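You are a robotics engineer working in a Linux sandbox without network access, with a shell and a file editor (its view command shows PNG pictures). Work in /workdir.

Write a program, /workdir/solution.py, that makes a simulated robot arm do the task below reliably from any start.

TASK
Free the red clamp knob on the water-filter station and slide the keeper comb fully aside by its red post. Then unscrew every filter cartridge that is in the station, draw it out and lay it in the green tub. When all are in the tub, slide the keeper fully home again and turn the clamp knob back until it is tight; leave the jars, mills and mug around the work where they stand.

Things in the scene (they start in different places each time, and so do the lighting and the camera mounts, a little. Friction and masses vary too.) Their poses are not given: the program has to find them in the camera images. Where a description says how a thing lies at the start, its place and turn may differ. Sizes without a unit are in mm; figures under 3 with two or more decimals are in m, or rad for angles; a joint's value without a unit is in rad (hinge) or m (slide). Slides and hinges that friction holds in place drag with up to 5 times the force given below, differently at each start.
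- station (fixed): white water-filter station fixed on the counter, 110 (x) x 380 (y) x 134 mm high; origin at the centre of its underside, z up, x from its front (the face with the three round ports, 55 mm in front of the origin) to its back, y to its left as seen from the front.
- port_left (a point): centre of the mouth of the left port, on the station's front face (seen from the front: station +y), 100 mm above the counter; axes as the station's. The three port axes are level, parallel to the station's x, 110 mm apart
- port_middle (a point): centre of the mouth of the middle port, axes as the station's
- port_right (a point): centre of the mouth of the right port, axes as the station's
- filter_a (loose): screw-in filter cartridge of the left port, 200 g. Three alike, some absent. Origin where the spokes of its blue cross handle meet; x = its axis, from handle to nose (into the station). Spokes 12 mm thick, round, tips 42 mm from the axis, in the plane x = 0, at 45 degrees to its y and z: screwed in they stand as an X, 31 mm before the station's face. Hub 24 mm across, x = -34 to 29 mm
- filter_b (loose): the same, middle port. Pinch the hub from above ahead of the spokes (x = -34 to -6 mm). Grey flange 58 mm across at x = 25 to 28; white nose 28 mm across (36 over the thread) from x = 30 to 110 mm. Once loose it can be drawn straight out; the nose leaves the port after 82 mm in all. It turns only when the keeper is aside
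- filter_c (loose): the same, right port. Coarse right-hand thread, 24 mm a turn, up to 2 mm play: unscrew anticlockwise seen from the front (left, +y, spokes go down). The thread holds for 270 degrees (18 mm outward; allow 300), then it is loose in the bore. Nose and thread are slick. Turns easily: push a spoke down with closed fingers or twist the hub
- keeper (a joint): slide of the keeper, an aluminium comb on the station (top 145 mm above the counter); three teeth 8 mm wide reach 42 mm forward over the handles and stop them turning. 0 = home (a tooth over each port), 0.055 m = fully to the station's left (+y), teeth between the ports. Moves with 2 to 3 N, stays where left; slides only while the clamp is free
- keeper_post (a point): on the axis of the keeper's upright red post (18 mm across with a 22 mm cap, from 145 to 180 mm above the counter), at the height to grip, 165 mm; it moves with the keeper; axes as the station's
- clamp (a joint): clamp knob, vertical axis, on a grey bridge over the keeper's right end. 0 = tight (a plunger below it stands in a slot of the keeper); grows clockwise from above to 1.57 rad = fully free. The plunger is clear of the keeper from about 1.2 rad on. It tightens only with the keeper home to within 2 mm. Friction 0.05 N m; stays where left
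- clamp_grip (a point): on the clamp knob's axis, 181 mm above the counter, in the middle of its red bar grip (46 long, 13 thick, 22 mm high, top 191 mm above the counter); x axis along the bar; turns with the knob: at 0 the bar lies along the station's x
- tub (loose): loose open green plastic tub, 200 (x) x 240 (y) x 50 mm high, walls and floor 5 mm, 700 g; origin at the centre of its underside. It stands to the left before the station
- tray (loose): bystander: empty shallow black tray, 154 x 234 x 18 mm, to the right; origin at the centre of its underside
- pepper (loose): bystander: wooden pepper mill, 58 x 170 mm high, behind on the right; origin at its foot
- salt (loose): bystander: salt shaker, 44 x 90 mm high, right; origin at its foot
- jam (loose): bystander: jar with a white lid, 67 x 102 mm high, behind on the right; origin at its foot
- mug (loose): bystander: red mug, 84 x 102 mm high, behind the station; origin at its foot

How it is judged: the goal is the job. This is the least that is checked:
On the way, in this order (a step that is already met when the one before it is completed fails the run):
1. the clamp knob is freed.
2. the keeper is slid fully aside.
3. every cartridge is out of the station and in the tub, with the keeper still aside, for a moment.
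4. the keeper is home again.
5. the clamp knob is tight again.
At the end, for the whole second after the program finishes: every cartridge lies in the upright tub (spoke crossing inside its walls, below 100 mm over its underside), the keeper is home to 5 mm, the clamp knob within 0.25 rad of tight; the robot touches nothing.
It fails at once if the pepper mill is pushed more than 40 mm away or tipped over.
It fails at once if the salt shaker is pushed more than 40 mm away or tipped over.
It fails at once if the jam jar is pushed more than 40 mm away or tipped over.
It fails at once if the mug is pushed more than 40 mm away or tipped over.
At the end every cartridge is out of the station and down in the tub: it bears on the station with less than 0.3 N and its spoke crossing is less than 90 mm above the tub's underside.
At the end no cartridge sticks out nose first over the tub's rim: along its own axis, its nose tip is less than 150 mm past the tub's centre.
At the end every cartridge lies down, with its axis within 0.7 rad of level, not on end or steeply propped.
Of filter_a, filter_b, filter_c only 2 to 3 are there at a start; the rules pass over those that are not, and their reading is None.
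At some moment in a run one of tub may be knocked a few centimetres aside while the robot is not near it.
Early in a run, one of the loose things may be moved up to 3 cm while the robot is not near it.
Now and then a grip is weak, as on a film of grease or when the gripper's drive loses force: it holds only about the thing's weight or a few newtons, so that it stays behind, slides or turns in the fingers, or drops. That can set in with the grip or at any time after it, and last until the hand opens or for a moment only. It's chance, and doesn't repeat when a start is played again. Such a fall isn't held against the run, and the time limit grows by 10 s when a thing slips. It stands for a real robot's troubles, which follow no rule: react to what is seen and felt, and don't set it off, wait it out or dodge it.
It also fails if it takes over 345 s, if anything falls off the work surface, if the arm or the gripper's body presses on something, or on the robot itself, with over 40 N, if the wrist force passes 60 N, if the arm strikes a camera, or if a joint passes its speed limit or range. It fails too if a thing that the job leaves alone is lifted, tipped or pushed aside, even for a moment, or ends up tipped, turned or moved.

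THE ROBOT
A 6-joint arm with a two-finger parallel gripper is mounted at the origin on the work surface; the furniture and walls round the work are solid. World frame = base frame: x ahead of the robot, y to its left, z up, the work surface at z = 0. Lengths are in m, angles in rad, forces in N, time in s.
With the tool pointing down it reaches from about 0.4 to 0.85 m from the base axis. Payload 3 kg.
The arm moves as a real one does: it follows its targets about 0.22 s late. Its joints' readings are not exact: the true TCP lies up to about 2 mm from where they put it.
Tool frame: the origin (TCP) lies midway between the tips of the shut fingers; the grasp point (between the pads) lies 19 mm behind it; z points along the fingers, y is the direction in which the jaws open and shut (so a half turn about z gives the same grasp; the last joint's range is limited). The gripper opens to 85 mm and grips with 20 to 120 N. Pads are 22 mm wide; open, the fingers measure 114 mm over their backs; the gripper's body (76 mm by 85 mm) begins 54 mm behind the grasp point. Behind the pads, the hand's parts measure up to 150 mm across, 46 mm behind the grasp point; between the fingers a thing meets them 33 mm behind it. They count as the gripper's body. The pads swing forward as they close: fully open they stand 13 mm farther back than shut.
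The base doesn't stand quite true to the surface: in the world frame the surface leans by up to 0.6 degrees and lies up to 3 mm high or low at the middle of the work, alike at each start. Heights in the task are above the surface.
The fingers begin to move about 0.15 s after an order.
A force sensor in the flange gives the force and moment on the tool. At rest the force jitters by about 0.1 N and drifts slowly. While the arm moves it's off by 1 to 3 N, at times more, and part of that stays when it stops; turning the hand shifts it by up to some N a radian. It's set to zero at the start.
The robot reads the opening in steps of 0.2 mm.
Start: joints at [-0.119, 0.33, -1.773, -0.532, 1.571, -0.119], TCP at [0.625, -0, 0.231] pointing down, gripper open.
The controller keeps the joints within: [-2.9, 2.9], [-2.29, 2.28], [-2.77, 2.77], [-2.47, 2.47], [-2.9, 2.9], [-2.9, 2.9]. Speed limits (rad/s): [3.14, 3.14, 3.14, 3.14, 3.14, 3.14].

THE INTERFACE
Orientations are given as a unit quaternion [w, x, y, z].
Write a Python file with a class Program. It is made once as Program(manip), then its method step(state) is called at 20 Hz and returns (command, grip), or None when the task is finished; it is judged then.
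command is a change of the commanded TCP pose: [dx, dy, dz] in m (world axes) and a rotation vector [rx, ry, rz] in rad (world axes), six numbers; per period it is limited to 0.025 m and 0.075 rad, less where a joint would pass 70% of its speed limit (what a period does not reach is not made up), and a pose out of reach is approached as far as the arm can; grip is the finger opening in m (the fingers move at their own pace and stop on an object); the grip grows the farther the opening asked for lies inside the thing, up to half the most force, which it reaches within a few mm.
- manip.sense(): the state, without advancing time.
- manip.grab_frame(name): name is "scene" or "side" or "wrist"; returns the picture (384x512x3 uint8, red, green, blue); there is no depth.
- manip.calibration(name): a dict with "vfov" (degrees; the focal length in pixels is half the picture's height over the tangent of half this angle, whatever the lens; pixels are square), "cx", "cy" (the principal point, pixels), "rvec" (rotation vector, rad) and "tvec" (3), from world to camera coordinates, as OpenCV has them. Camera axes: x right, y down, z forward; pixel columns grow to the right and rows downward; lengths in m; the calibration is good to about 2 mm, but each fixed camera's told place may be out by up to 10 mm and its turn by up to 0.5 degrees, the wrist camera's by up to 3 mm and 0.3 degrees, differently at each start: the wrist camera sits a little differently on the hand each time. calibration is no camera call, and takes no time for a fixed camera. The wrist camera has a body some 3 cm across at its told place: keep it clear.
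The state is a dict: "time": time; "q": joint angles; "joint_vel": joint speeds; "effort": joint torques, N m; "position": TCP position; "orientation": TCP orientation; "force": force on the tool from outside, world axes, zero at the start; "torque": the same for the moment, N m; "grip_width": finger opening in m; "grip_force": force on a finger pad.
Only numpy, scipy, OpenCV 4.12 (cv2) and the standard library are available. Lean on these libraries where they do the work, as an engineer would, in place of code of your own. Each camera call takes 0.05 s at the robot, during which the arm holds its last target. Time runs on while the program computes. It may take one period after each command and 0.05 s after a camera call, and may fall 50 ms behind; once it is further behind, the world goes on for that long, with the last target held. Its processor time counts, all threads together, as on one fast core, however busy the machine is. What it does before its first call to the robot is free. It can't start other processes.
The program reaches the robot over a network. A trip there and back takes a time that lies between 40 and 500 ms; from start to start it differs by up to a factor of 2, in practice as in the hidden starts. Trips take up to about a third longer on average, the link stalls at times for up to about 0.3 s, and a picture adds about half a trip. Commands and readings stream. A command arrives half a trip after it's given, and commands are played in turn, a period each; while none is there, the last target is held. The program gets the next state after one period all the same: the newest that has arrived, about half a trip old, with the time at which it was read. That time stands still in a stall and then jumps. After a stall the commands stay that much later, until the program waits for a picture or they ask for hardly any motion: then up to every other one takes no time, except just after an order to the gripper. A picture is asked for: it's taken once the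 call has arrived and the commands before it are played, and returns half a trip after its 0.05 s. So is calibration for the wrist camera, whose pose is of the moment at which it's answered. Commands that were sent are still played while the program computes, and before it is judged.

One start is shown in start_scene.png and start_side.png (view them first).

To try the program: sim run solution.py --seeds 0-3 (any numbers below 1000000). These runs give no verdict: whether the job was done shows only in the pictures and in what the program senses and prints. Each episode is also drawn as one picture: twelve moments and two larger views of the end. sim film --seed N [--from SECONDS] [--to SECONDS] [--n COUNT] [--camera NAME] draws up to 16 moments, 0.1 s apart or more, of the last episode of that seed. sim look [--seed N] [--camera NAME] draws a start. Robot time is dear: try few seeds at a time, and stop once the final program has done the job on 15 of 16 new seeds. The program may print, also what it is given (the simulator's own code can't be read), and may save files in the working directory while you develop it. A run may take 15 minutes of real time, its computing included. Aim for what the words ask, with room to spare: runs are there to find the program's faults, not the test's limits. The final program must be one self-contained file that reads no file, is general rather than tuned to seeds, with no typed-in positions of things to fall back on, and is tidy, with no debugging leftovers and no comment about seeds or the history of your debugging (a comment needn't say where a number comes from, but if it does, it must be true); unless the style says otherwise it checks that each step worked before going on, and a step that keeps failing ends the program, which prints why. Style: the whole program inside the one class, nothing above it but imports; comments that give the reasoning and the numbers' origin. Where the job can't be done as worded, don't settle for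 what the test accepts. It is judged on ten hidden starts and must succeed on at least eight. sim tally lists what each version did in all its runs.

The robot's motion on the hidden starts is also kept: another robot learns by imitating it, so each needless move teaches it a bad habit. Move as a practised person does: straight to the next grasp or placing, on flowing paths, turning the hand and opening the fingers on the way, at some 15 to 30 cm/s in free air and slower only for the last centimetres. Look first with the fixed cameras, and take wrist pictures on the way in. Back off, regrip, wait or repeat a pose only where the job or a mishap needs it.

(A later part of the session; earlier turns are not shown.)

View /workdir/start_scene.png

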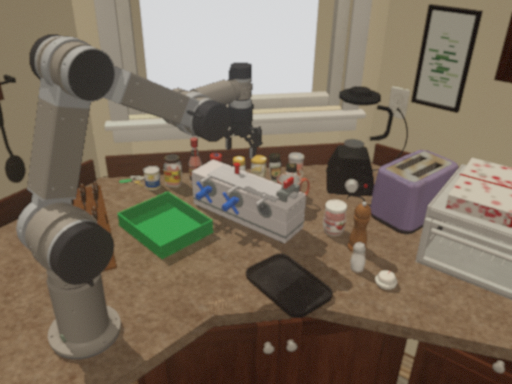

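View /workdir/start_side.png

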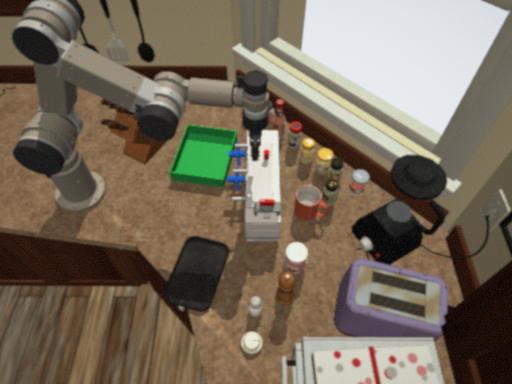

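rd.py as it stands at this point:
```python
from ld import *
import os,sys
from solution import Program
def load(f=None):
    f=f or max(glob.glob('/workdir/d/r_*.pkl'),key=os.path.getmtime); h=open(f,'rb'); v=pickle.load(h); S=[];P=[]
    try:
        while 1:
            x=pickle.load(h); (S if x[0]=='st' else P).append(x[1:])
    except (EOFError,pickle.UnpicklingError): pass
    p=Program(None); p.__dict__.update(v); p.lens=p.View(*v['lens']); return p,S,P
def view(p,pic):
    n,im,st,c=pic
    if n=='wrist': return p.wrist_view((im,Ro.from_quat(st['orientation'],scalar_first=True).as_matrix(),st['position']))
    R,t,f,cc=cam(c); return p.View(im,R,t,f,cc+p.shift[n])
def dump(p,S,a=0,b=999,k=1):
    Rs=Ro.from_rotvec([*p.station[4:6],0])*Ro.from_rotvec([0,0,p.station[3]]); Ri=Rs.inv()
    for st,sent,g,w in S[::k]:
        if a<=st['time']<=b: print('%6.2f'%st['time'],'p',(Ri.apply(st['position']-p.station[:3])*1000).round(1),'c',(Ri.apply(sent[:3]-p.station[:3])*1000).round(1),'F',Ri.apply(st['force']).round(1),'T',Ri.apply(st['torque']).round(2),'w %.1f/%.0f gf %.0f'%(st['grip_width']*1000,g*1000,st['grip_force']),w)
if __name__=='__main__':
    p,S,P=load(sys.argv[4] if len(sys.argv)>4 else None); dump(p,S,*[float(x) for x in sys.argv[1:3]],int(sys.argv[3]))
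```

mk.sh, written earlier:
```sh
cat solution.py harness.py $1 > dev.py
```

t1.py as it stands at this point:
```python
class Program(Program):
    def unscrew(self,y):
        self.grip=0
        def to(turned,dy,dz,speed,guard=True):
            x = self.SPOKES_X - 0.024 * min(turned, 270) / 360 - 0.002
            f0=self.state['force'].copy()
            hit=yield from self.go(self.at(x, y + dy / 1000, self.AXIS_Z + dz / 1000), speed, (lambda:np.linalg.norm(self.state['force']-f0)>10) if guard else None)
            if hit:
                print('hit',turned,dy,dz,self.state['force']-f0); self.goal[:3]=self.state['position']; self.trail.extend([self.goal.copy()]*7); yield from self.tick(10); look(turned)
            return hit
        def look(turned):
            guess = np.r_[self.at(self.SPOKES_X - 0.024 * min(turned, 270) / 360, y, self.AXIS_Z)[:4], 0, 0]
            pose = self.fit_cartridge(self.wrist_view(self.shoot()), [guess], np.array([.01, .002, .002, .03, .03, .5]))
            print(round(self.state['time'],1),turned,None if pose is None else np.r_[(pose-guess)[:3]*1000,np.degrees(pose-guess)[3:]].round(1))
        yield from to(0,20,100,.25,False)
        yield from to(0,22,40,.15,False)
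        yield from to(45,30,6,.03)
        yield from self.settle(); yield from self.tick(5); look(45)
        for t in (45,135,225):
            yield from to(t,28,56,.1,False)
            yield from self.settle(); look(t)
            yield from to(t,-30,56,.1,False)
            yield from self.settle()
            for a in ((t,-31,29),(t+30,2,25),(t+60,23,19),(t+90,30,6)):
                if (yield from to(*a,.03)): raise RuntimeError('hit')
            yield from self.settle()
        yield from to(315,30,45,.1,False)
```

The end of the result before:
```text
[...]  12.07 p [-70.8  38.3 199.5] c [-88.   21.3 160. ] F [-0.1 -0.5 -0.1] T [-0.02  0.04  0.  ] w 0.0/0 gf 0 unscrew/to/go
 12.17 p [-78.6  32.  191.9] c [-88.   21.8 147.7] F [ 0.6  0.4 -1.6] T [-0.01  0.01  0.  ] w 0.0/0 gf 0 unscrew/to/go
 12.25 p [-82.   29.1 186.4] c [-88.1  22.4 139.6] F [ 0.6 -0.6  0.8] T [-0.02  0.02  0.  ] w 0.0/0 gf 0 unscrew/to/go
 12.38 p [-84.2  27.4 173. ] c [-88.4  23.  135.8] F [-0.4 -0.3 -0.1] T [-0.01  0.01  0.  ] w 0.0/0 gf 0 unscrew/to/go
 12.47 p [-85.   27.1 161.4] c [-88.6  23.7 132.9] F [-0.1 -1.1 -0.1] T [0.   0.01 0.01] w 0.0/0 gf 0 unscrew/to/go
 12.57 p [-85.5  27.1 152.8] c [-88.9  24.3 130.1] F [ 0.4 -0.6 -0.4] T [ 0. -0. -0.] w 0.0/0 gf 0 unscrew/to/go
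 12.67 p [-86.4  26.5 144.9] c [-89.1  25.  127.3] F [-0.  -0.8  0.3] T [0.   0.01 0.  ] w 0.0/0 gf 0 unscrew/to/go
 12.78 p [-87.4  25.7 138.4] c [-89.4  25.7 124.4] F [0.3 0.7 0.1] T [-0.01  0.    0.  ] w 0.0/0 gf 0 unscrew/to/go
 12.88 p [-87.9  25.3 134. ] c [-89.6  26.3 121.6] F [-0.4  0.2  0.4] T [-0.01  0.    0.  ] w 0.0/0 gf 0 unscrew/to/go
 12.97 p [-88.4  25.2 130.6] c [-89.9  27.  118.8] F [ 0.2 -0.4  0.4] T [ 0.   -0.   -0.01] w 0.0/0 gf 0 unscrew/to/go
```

```bash
cd /workdir; python3 rd.py 12.8 22 1 | cut -c1-110 | awk 'NR<32 || NR>105'; python3 -c "
from rd import *
p,S,P=load()
sv('m.png',np.vstack([np.hstack([cv2.resize(x[1][150:330,130:400],None,fx=3.5,fy=3.5,interpolation=cv2.INTER_CUBIC) for x in P[i:i+2]]) for i in (3,5)]))"
```

View /workdir/m.png

```text
 12.81 p [-87.6  25.5 136.8] c [-89.5  26.  123. ] F [-0.3 -0.4  0.9] T [-0. -0. -0.] w 0.0/0 gf 0 unscrew/to/
 12.88 p [-87.9  25.3 134. ] c [-89.6  26.3 121.6] F [-0.4  0.2  0.4] T [-0.01  0.    0.  ] w 0.0/0 gf 0 unscr
 12.91 p [-88.1  25.2 132.7] c [-89.7  26.7 120.2] F [ 0.1 -0.4 -0.1] T [-0.    0.01  0.01] w 0.0/0 gf 0 unscr
 12.97 p [-88.4  25.2 130.6] c [-89.9  27.  118.8] F [ 0.2 -0.4  0.4] T [ 0.   -0.   -0.01] w 0.0/0 gf 0 unscr
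 13.02 p [-88.4  25.3 129. ] c [-90.   27.3 117.3] F [-1.9  1.6  4.8] T [0.4  0.36 0.  ] w -0.0/0 gf 2 unscrew
 13.06 p [-88.2  25.6 128.1] c [-88.2  25.6 128.1] F [-2.7  4.   9.8] T [0.87 0.62 0.01] w -0.0/0 gf 5 unscrew
 13.12 p [-88.   26.2 126.9] c [-88.2  25.6 128.1] F [-8.   7.7 17.7] T [1.62 1.53 0.01] w -0.0/0 gf 9 unscrew
 13.17 p [-87.8  26.8 126. ] c [-88.2  25.6 128.1] F [-13.5  11.9  26.3] T [2.45 2.59 0.02] w -0.0/0 gf 13 uns
 13.22 p [-87.6  27.5 124.9] c [-88.2  25.6 128.1] F [-18.   16.8  31.3] T [3.39 3.41 0.05] w -0.0/0 gf 16 uns
 13.28 p [-87.5  27.7 124.7] c [-88.2  25.6 128.1] F [-16.6  16.6  28.1] T [3.33 3.17 0.06] w -0.0/0 gf 14 uns
 13.32 p [-87.5  27.7 124.6] c [-88.2  25.6 128.1] F [-15.7  16.1  27. ] T [3.32 3.   0.05] w -0.0/0 gf 14 uns
 13.38 p [-87.6  27.7 124.6] c [-88.2  25.6 128.1] F [-12.1  16.3  28.8] T [3.31 2.35 0.05] w -0.0/0 gf 15 uns
 13.43 p [-88.2  27.7 124.2] c [-88.2  25.6 128.1] F [-5.9 15.8 26.1] T [3.32 1.07 0.04] w -0.0/0 gf 14 unscre
 13.47 p [-88.6  27.6 124.2] c [-88.2  25.6 128.1] F [ 2.3 14.4 21.4] T [ 2.97 -0.48  0.01] w -0.0/0 gf 11 uns
 13.53 p [-88.8  27.6 124.3] c [-88.2  25.6 128.1] F [ 6.2 13.  19. ] T [ 2.66 -1.28  0.01] w -0.0/0 gf 9 unsc
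 13.57 p [-89.   27.5 124.4] c [-88.2  25.6 128.1] F [ 7.8 12.5 17.3] T [ 2.51 -1.69  0.01] w -0.0/0 gf 9 unsc
 13.82 p [-89.1  27.5 124.7] c [-88.2  25.6 128.1] F [ 7.8 10.9 13.9] T [ 2.24 -1.45  0.01] w -0.0/0 gf 7 unsc
 13.86 p [-89.1  27.5 124.7] c [-88.2  25.6 128.1] F [ 7.9 10.8 13.3] T [ 2.24 -1.48  0.01] w -0.0/0 gf 7 unsc
 13.92 p [-89.1  27.5 124.7] c [-88.2  25.6 128.1] F [ 8.  11.2 13.2] T [ 2.23 -1.5   0.01] w -0.0/0 gf 7 unsc
 13.96 p [-89.1  27.5 124.7] c [-88.2  25.6 128.1] F [ 8.  11.4 13.2] T [ 2.22 -1.5   0.02] w -0.0/0 gf 7 unsc
 14.02 p [-89.2  27.5 124.7] c [-88.2  25.6 128.1] F [ 7.9 10.6 13.2] T [ 2.22 -1.5   0.02] w -0.0/0 gf 7 unsc
 14.07 p [-89.2  27.5 124.7] c [-88.2  25.6 128.1] F [ 8.  10.8 13.2] T [ 2.22 -1.51  0.02] w -0.0/0 gf 7 unsc
 14.12 p [-89.2  27.5 124.7] c [-88.2  25.6 128.1] F [ 7.9 11.  12.8] T [ 2.22 -1.51  0.01] w -0.0/0 gf 7 unsc
 14.18 p [-89.2  27.5 124.7] c [-88.2  25.6 128.1] F [ 7.8 11.  13.1] T [ 2.21 -1.51  0.01] w -0.0/0 gf 7 unsc
 14.22 p [-89.2  27.5 124.7] c [-88.2  25.6 128.1] F [ 8.  11.  12.9] T [ 2.22 -1.51  0.01] w -0.0/0 gf 7 unsc
 14.27 p [-89.2  27.5 124.7] c [-88.2  25.6 128.1] F [ 7.8 11.1 13.1] T [ 2.21 -1.51  0.01] w -0.0/0 gf 7 unsc
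 14.32 p [-89.2  27.5 124.7] c [-88.2  25.6 128.1] F [ 8.  11.2 13.3] T [ 2.2  -1.51  0.01] w -0.0/0 gf 7 unsc
 14.36 p [-89.2  27.5 124.7] c [-88.2  25.6 128.1] F [ 7.9 10.8 13.3] T [ 2.21 -1.51  0.01] w -0.0/0 gf 7 unsc
 14.43 p [-89.2  27.5 124.7] c [-88.2  25.6 128.1] F [ 8.1 10.9 12.9] T [ 2.21 -1.51  0.02] w -0.0/0 gf 7 unsc
 14.47 p [-89.2  27.5 124.7] c [-88.2  25.6 128.1] F [ 7.8 11.1 13.2] T [ 2.21 -1.51  0.01] w -0.0/0 gf 7 unsc
 14.51 p [-89.2  27.5 124.7] c [-88.2  25.6 128.1] F [ 7.9 11.  12.9] T [ 2.21 -1.52  0.01] w -0.0/0 gf 7 unsc
 18.66 p [-90.7 -30.6 139.7] c [-91.  -30.1 129.7] F [ 0.3 -0.6  0.5] T [-0.    0.01  0.01] w 0.0/0 gf 0 unscr
 18.70 p [-90.7 -30.7 138.4] c [-91.1 -29.3 129.1] F [ 0.1 -0.9  0.7] T [-0.01  0.   -0.  ] w 0.0/0 gf 0 unscr
 18.75 p [-90.7 -30.7 136.9] c [-91.2 -28.1 128.7] F [ 0.  -0.2  0. ] T [ 0.  0. -0.] w 0.0/0 gf 0 unscrew/to/
 18.80 p [-90.7 -30.7 135.5] c [-91.3 -26.7 128.5] F [0.3 0.1 0.6] T [-0.01  0.   -0.  ] w 0.0/0 gf 0 unscrew/
 18.84 p [-90.7 -30.7 134.4] c [-91.3 -25.3 128.3] F [ 0.6 -0.1  0.1] T [-0.01 -0.    0.01] w 0.0/0 gf 0 unscr
 18.89 p [-90.7 -30.7 133.1] c [-91.4 -23.8 128.1] F [ 0.1 -0.   0. ] T [ 0.   -0.    0.01] w 0.0/0 gf 0 unscr
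 18.95 p [-90.7 -30.7 132. ] c [-91.5 -22.4 128. ] F [-0.6 -0.5  1.7] T [-0.15  0.12 -0.  ] w -0.0/0 gf 1 unsc
 18.97 p [-90.6 -30.7 131.7] c [-91.6 -21.  127.8] F [-0.5 -0.1  1.1] T [-0.08  0.08 -0.01] w -0.0/0 gf 1 unsc
 18.97 p [-90.6 -30.7 131.7] c [-91.7 -19.5 127.6] F [-0.5 -0.1  1.1] T [-0.08  0.08 -0.01] w -0.0/0 gf 1 unsc
 18.97 p [-90.6 -30.7 131.7] c [-91.8 -18.1 127.4] F [-0.5 -0.1  1.1] T [-0.08  0.08 -0.01] w -0.0/0 gf 1 unsc
 19.15 p [-90.6 -30.7 129.6] c [-91.9 -16.7 127.3] F [-2.6 -3.2  3.5] T [-0.54  0.49  0.01] w -0.0/0 gf 2 unsc
 19.20 p [-90.7 -30.  129.4] c [-90.7 -30.  129.4] F [-5.2 -6.2  6.1] T [-1.08  0.93  0.  ] w -0.0/0 gf 4 unsc
 19.25 p [-90.7 -29.5 129.3] c [-90.7 -30.  129.4] F [-7.  -8.3  8.2] T [-1.49  1.31  0.  ] w -0.0/0 gf 5 unsc
 19.31 p [-90.7 -29.  129.2] c [-90.7 -30.  129.4] F [ -8.8 -10.7  10.2] T [-1.96  1.72  0.01] w -0.0/0 gf 6 u
 19.35 p [-90.7 -28.7 129.1] c [-90.7 -30.  129.4] F [-10.6 -13.1  11.8] T [-2.33  2.07  0.01] w -0.0/0 gf 8 u
 19.40 p [-90.8 -28.2 129. ] c [-90.7 -30.  129.4] F [-13.1 -15.9  14.2] T [-2.87  2.55  0.  ] w -0.0/0 gf 9 u
 19.46 p [-90.8 -27.7 128.9] c [-90.7 -30.  129.4] F [-16.1 -19.2  16.9] T [-3.59  3.2  -0.  ] w -0.0/0 gf 11 
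 19.50 p [-90.9 -27.4 128.9] c [-90.7 -30.  129.4] F [-17.5 -19.1  17.8] T [-3.64  3.43 -0.  ] w -0.0/0 gf 12 
 19.56 p [-90.9 -27.4 128.9] c [-90.7 -30.  129.4] F [-17.5 -18.7  17.2] T [-3.51  3.36 -0.  ] w -0.0/0 gf 11 
 19.59 p [-90.9 -27.4 128.9] c [-90.7 -30.  129.4] F [-17.9 -19.   17.4] T [-3.49  3.37 -0.01] w -0.0/0 gf 11 
 19.64 p [-90.8 -27.6 128.9] c [-90.7 -30.  129.4] F [-16.6 -15.9  15.8] T [-2.91  3.23  0.01] w -0.0/0 gf 10 
 19.71 p [-90.8 -28.4 128.9] c [-90.7 -30.  129.4] F [-12.8 -11.9  13.1] T [-2.06  2.47  0.01] w -0.0/0 gf 8
```

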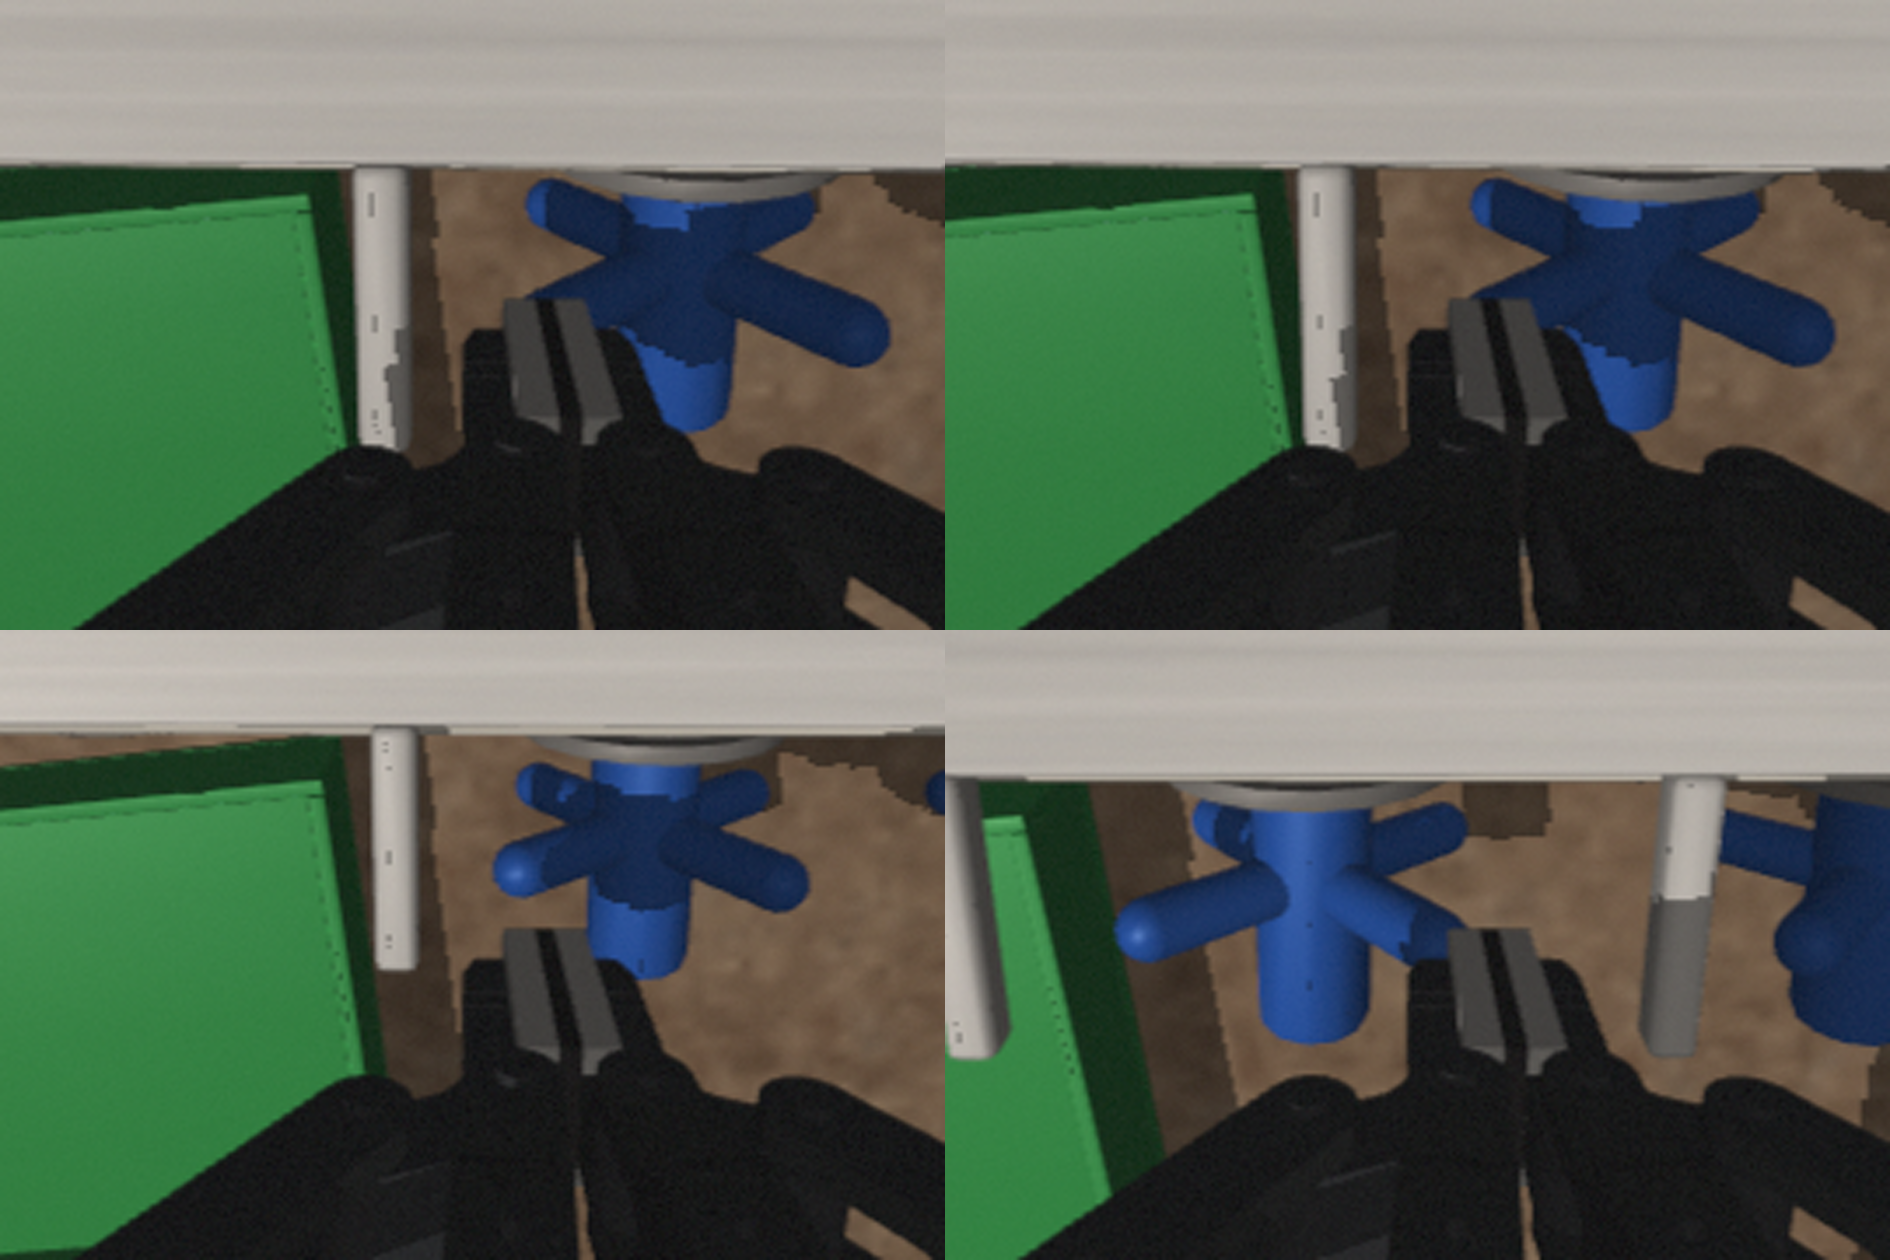

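```bash
cd /workdir; cat > t2.py <<'E'
class Program(Program):
    def job(self):
        self.sent = np.r_[self.state["position"], 0.0, 0.0]
        self.goal = self.sent.copy()
        self.trail = deque([self.goal] * len(self.window), maxlen=len(self.window))
        self.survey(); self.grip=0
        Ri=Rotation.from_euler('z',-self.station[3])
        def touch(a,b,name):
            yield from self.go(self.at(*a),.1); yield from self.settle(); yield from self.tick(3)
            f0=self.state['force'].copy()
            hit=yield from self.go(self.at(*b),.012,lambda:np.linalg.norm(self.state['force']-f0)>2.5)
            print(name,hit,(Ri.apply(self.state['position']-self.station[:3])*1000).round(1),Ri.apply(self.state['force']-f0).round(1))
            self.trail.extend([self.goal.copy()]*7)
            yield from self.go(self.at(*a),.1)
        yield from self.go(self.at(-.09,.11,.18)); yield from self.settle()
        yield from touch((-.09,.11,.152),(-.09,.11,.135),'top')
        yield from self.go(self.at(-.09,.13,.16)); yield from self.settle()
        for z,y in ((.139,.128),(.134,.133),(.128,.135),(.115,.139),(.105,.145),(.098,.15)):
            yield from self.go(self.at(-.09,y+.003,z+.005),.1)
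            yield from touch((-.09,y,z),(-.09,.11,z),'side')
        yield from self.go(self.at(-.12,.15,.11),.1); yield from self.settle()
        yield from touch((-.118,.135,.105),(-.09,.135,.105),'front')
E
sh mk.sh t2.py; sim run dev.py --seeds 2
```

```text
seed 2: stopped at 4.73 s: the force at the wrist passed 60 N (4.73 s, 0.23 s of it while the program computed)
  peaks (forces smoothed over 0.04 s; joint_speed as a share of its limit): {'wrist_N': 61.2, 'joint_speed': 0.17}
  printed:
    /workdir/d/r_658_-2.pkl
    top True [-89.7 110.7 145.4] [-12.7  -0.2  14.9]
seed 2 drawn, picture: /workdir/pics/film_13_2.png
1 run
```

```bash
cd /workdir; python3 rd.py 3.6 5 1 | cut -c1-110
```

```text
  3.61 p [-89.8 110.1 152.6] c [-90.  110.  151.3] F [ 0.3 -0.8  0.8] T [-0.01  0.01  0.01] w 0.0/0 gf 0 touch
  3.68 p [-89.8 110.1 152.6] c [-90.  110.  150.8] F [ 0.3 -1.   0.9] T [-0.    0.02  0.01] w 0.0/0 gf 0 touch
  3.73 p [-89.8 110.1 152.6] c [-90.  110.  150.2] F [ 0.5 -0.8  0.9] T [-0.01  0.01  0.01] w 0.0/0 gf 0 touch
  3.78 p [-89.8 110.1 152.5] c [-90.  110.  149.7] F [ 0.2 -0.5  0.7] T [0. 0. 0.] w 0.0/0 gf 0 touch/go
  3.81 p [-89.8 110.1 152.5] c [-90.  110.  149.1] F [ 0.4 -0.4  0.7] T [-0.01  0.01  0.01] w 0.0/0 gf 0 touch
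  3.88 p [-89.8 110.1 152.2] c [-90.  110.  148.5] F [ 0.3 -0.4  0.9] T [-0.01 -0.    0.  ] w 0.0/0 gf 0 touch
  3.93 p [-89.8 110.1 151.9] c [-90.  110.  147.9] F [ 0.4 -0.4  0.8] T [-0.01 -0.    0.01] w 0.0/0 gf 0 touch
  3.98 p [-89.8 110.1 151.6] c [-90.  110.  147.3] F [ 0.2 -0.4  0.8] T [-0.    0.01  0.01] w 0.0/0 gf 0 touch
  4.03 p [-89.8 110.1 151.1] c [-90.  110.  146.7] F [ 0.6 -0.7  0.2] T [-0.    0.01  0.01] w 0.0/0 gf 0 touch
  4.08 p [-89.8 110.1 150.7] c [-90.  110.  146.1] F [ 0.9 -0.7  0.5] T [-0.01  0.01  0.01] w 0.0/0 gf 0 touch
  4.13 p [-89.8 110.1 150.1] c [-90.  110.  145.6] F [ 0.1 -0.6  0.8] T [-0.01  0.01  0.01] w 0.0/0 gf 0 touch
  4.17 p [-89.8 110.1 149.6] c [-90. 110. 145.] F [-0.3 -0.7  0.7] T [-0.01 -0.    0.  ] w 0.0/0 gf 0 touch/go
  4.21 p [-89.8 110.1 149.2] c [-90.  110.  144.4] F [-0.3 -0.2  0.9] T [-0.01 -0.   -0.01] w 0.0/0 gf 0 touch
  4.28 p [-89.8 110.1 148.5] c [-90.  110.  143.8] F [ 0.4 -0.4  0.6] T [-0.    0.01 -0.  ] w 0.0/0 gf 0 touch
  4.32 p [-89.8 110.1 148. ] c [-90.  110.  143.2] F [ 0.2 -0.1  0.6] T [-0.01  0.    0.01] w 0.0/0 gf 0 touch
  4.38 p [-89.8 110.1 147.2] c [-90.  110.  142.6] F [ 0.7 -0.4  0.8] T [-0.01  0.    0.01] w 0.0/0 gf 0 touch
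  4.42 p [-89.8 110.1 146.7] c [-90. 110. 142.] F [ 0.1 -0.4  0.9] T [-0.01  0.01  0.01] w 0.0/0 gf 0 touch/go
  4.47 p [-89.8 110.1 146.3] c [-90.  110.  141.4] F [0.3 0.3 0.5] T [-0.01  0.01  0.  ] w 0.0/0 gf 0 touch/go
  4.53 p [-89.6 110.2 145.9] c [-90.  110.  139.8] F [-12.2  -0.9  15.4] T [-0.2   2.39  0.03] w 0.0/0 gf 7 to
  4.58 p [-89.4 110.2 145.8] c [-90.  110.  140.5] F [-20.9  -1.7  25.4] T [-0.33  4.13  0.04] w 0.0/0 gf 12 t
  4.62 p [-89.3 110.3 145.6] c [-90. 110. 142.] F [-27.8  -2.6  32.6] T [-0.44  5.52  0.05] w 0.0/0 gf 16 touc
  4.68 p [-89.1 110.3 145.5] c [-90.  110.4 144.6] F [-38.1  -4.   44. ] T [-0.59  7.5   0.07] w 0.0/0 gf 22 g
```

```bash
cd /workdir; python3 - <<'E'
s=open('t2.py').read()
a=s.index("        yield from touch((-.09,.11,.152)"); b=s.index("        yield from self.go(self.at(-.09,.13,.16))")
s=s[:a]+s[b:]
s=s.replace(",.012,lambda",",.005,lambda").replace("self.trail.extend([self.goal.copy()]*7)","self.goal[:3]=self.state['position']; self.trail.extend([self.goal.copy()]*7)")
s=s.replace("((.139,.128),(.134,.133),(.128,.135),(.115,.139),(.105,.145),(.098,.15))","((.140,.128),(.134,.132),(.125,.135),(.113,.139),(.104,.143),(.098,.148))")
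s=s.replace("(-.118,.135,.105)","(-.114,.135,.105)")
open('t2.py','w').write(s)
E
sh mk.sh t2.py; sim run dev.py --seeds 2
```

```text
seed 2: stopped at 6.37 s: the force at the wrist passed 60 N (6.37 s, 0.24 s of it while the program computed)
  peaks (forces smoothed over 0.04 s; joint_speed as a share of its limit): {'wrist_N': 60.56, 'joint_speed': 0.18}
  printed:
    /workdir/d/r_658_-2.pkl
    side True [-90.1 126.  139.1] [-0.8  2.2  1.5]
seed 2 drawn, picture: /workdir/pics/film_14_2.png
1 run
```

```bash
cd /workdir; python3 rd.py 4.9 7 1 | cut -c1-110
```

```text
  4.93 p [-89.8 127.5 140.3] c [-90.  125.8 140. ] F [ 0.5 -0.3  0.5] T [-0.01  0.    0.01] w 0.0/0 gf 0 touch
  4.98 p [-89.8 127.3 140.3] c [-90.  125.5 140. ] F [ 0.3 -0.3 -0.2] T [-0.   -0.    0.01] w 0.0/0 gf 0 touch
  5.04 p [-89.8 127.2 140.2] c [-90.  125.3 140. ] F [ 0.  -0.  -0.1] T [-0.01  0.    0.  ] w 0.0/0 gf 0 touch
  5.08 p [-89.8 127.  140.2] c [-90. 125. 140.] F [ 0.4 -0.1 -0. ] T [ 0.01  0.01 -0.  ] w 0.0/0 gf 0 touch/go
  5.14 p [-89.9 126.8 140.1] c [-90.  124.8 140. ] F [ 0.3 -0.2  0.6] T [-0.  0.  0.] w 0.0/0 gf 0 touch/go
  5.17 p [-89.9 126.7 140.1] c [-90.  124.5 140. ] F [ 0.3 -0.4  0. ] T [-0.   -0.    0.01] w 0.0/0 gf 0 touch
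  5.24 p [-89.9 126.4 139.9] c [-90.  124.3 140. ] F [-0.  -0.1  0. ] T [ 0.   -0.01  0.  ] w 0.0/0 gf 0 touch
  5.29 p [-89.9 126.2 139.8] c [-90.  124.1 140. ] F [-0.1  0.1  0.3] T [-0.  0. -0.] w 0.0/0 gf 0 touch/go
  5.33 p [-89.9 126.  139.8] c [-90.  123.8 140. ] F [-0.  -0.2  0.1] T [-0.01  0.01  0.  ] w 0.0/0 gf 0 touch
  5.38 p [-90.  125.8 139.7] c [-90.  123.6 140. ] F [-0.3 -0.   0.2] T [ 0.03 -0.   -0.  ] w -0.0/0 gf 0 touc
  5.42 p [-89.9 125.6 139.6] c [-90.  123.3 140. ] F [-0.5  1.1  1.5] T [ 0.16  0.05 -0.  ] w -0.0/0 gf 1 touc
  5.47 p [-89.9 125.5 139.6] c [-89.9 125.6 139.6] F [-0.5  1.6  2.2] T [ 0.29  0.06 -0.01] w -0.0/0 gf 1 touc
  5.53 p [-89.9 125.3 139.6] c [-89.9 126.  139.7] F [-1.2  2.6  3.1] T [ 0.49  0.09 -0.02] w -0.0/0 gf 1 go
  5.59 p [-89.9 125.1 139.6] c [-89.9 127.1 139.7] F [-1.2  4.2  4.5] T [ 0.74  0.12 -0.02] w -0.0/0 gf 2 go
  5.64 p [-89.9 125.  139.5] c [-90.  128.9 139.5] F [-0.9  5.5  6.2] T [ 0.95  0.15 -0.01] w -0.0/0 gf 3 touc
  5.67 p [-89.8 124.9 139.5] c [-90.  130.8 138.9] F [-1.   5.5  6.4] T [ 1.06  0.17 -0.02] w -0.0/0 gf 3 touc
  5.74 p [-89.8 124.7 139.5] c [-90.  132.2 137.9] F [-1.4  7.   8.1] T [ 1.27  0.26 -0.02] w -0.0/0 gf 4 touc
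  5.78 p [-89.8 124.7 139.5] c [-90.  132.8 136.6] F [-1.7  6.5  7.7] T [ 1.23  0.31 -0.02] w -0.0/0 gf 4 touc
  5.84 p [-89.8 124.7 139.5] c [-90.  132.7 135.4] F [-1.6  6.7  7.9] T [ 1.22  0.3  -0.02] w -0.0/0 gf 4 touc
  5.88 p [-89.8 124.7 139.5] c [-90.  132.3 134.5] F [-1.8  6.8  7.9] T [ 1.22  0.31 -0.03] w -0.0/0 gf 4 touc
  5.94 p [-89.8 124.7 139.5] c [-90.  132.1 134.1] F [-2.   7.   7.9] T [ 1.23  0.31 -0.02] w -0.0/0 gf 4 touc
  5.97 p [-89.8 124.7 139.5] c [-90. 132. 134.] F [-1.7  6.5  7.9] T [ 1.23  0.31 -0.02] w -0.0/0 gf 4 touch/s
  6.04 p [-89.8 124.7 139.5] c [-90. 132. 134.] F [-1.3  6.8  7.7] T [ 1.23  0.31 -0.03] w -0.0/0 gf 4 touch/s
  6.08 p [-89.8 124.7 139.5] c [-90. 132. 134.] F [-1.5  5.2  7.3] T [ 1.1   0.24 -0.01] w -0.0/0 gf 4 touch/s
  6.13 p [-89.6 125.1 139.3] c [-90. 132. 134.] F [-6.1 -2.3 15.2] T [-0.51  1.14 -0.06] w -0.0/0 gf 7 touch/s
  6.19 p [-89.2 125.4 138.9] c [-90. 132. 134.] F [-16.3  -7.9  28.6] T [-1.74  3.06 -0.15] w 0.0/0 gf 14 touc
  6.23 p [-88.9 125.5 138.7] c [-90. 132. 134.] F [-23.5  -9.5  36.3] T [-2.04  4.54 -0.23] w 0.0/0 gf 18 touc
  6.29 p [-88.7 126.  138.5] c [-90. 132. 134.] F [-31.5  -9.7  44.4] T [-2.12  6.01 -0.31] w 0.0/0 gf 22 touc
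```

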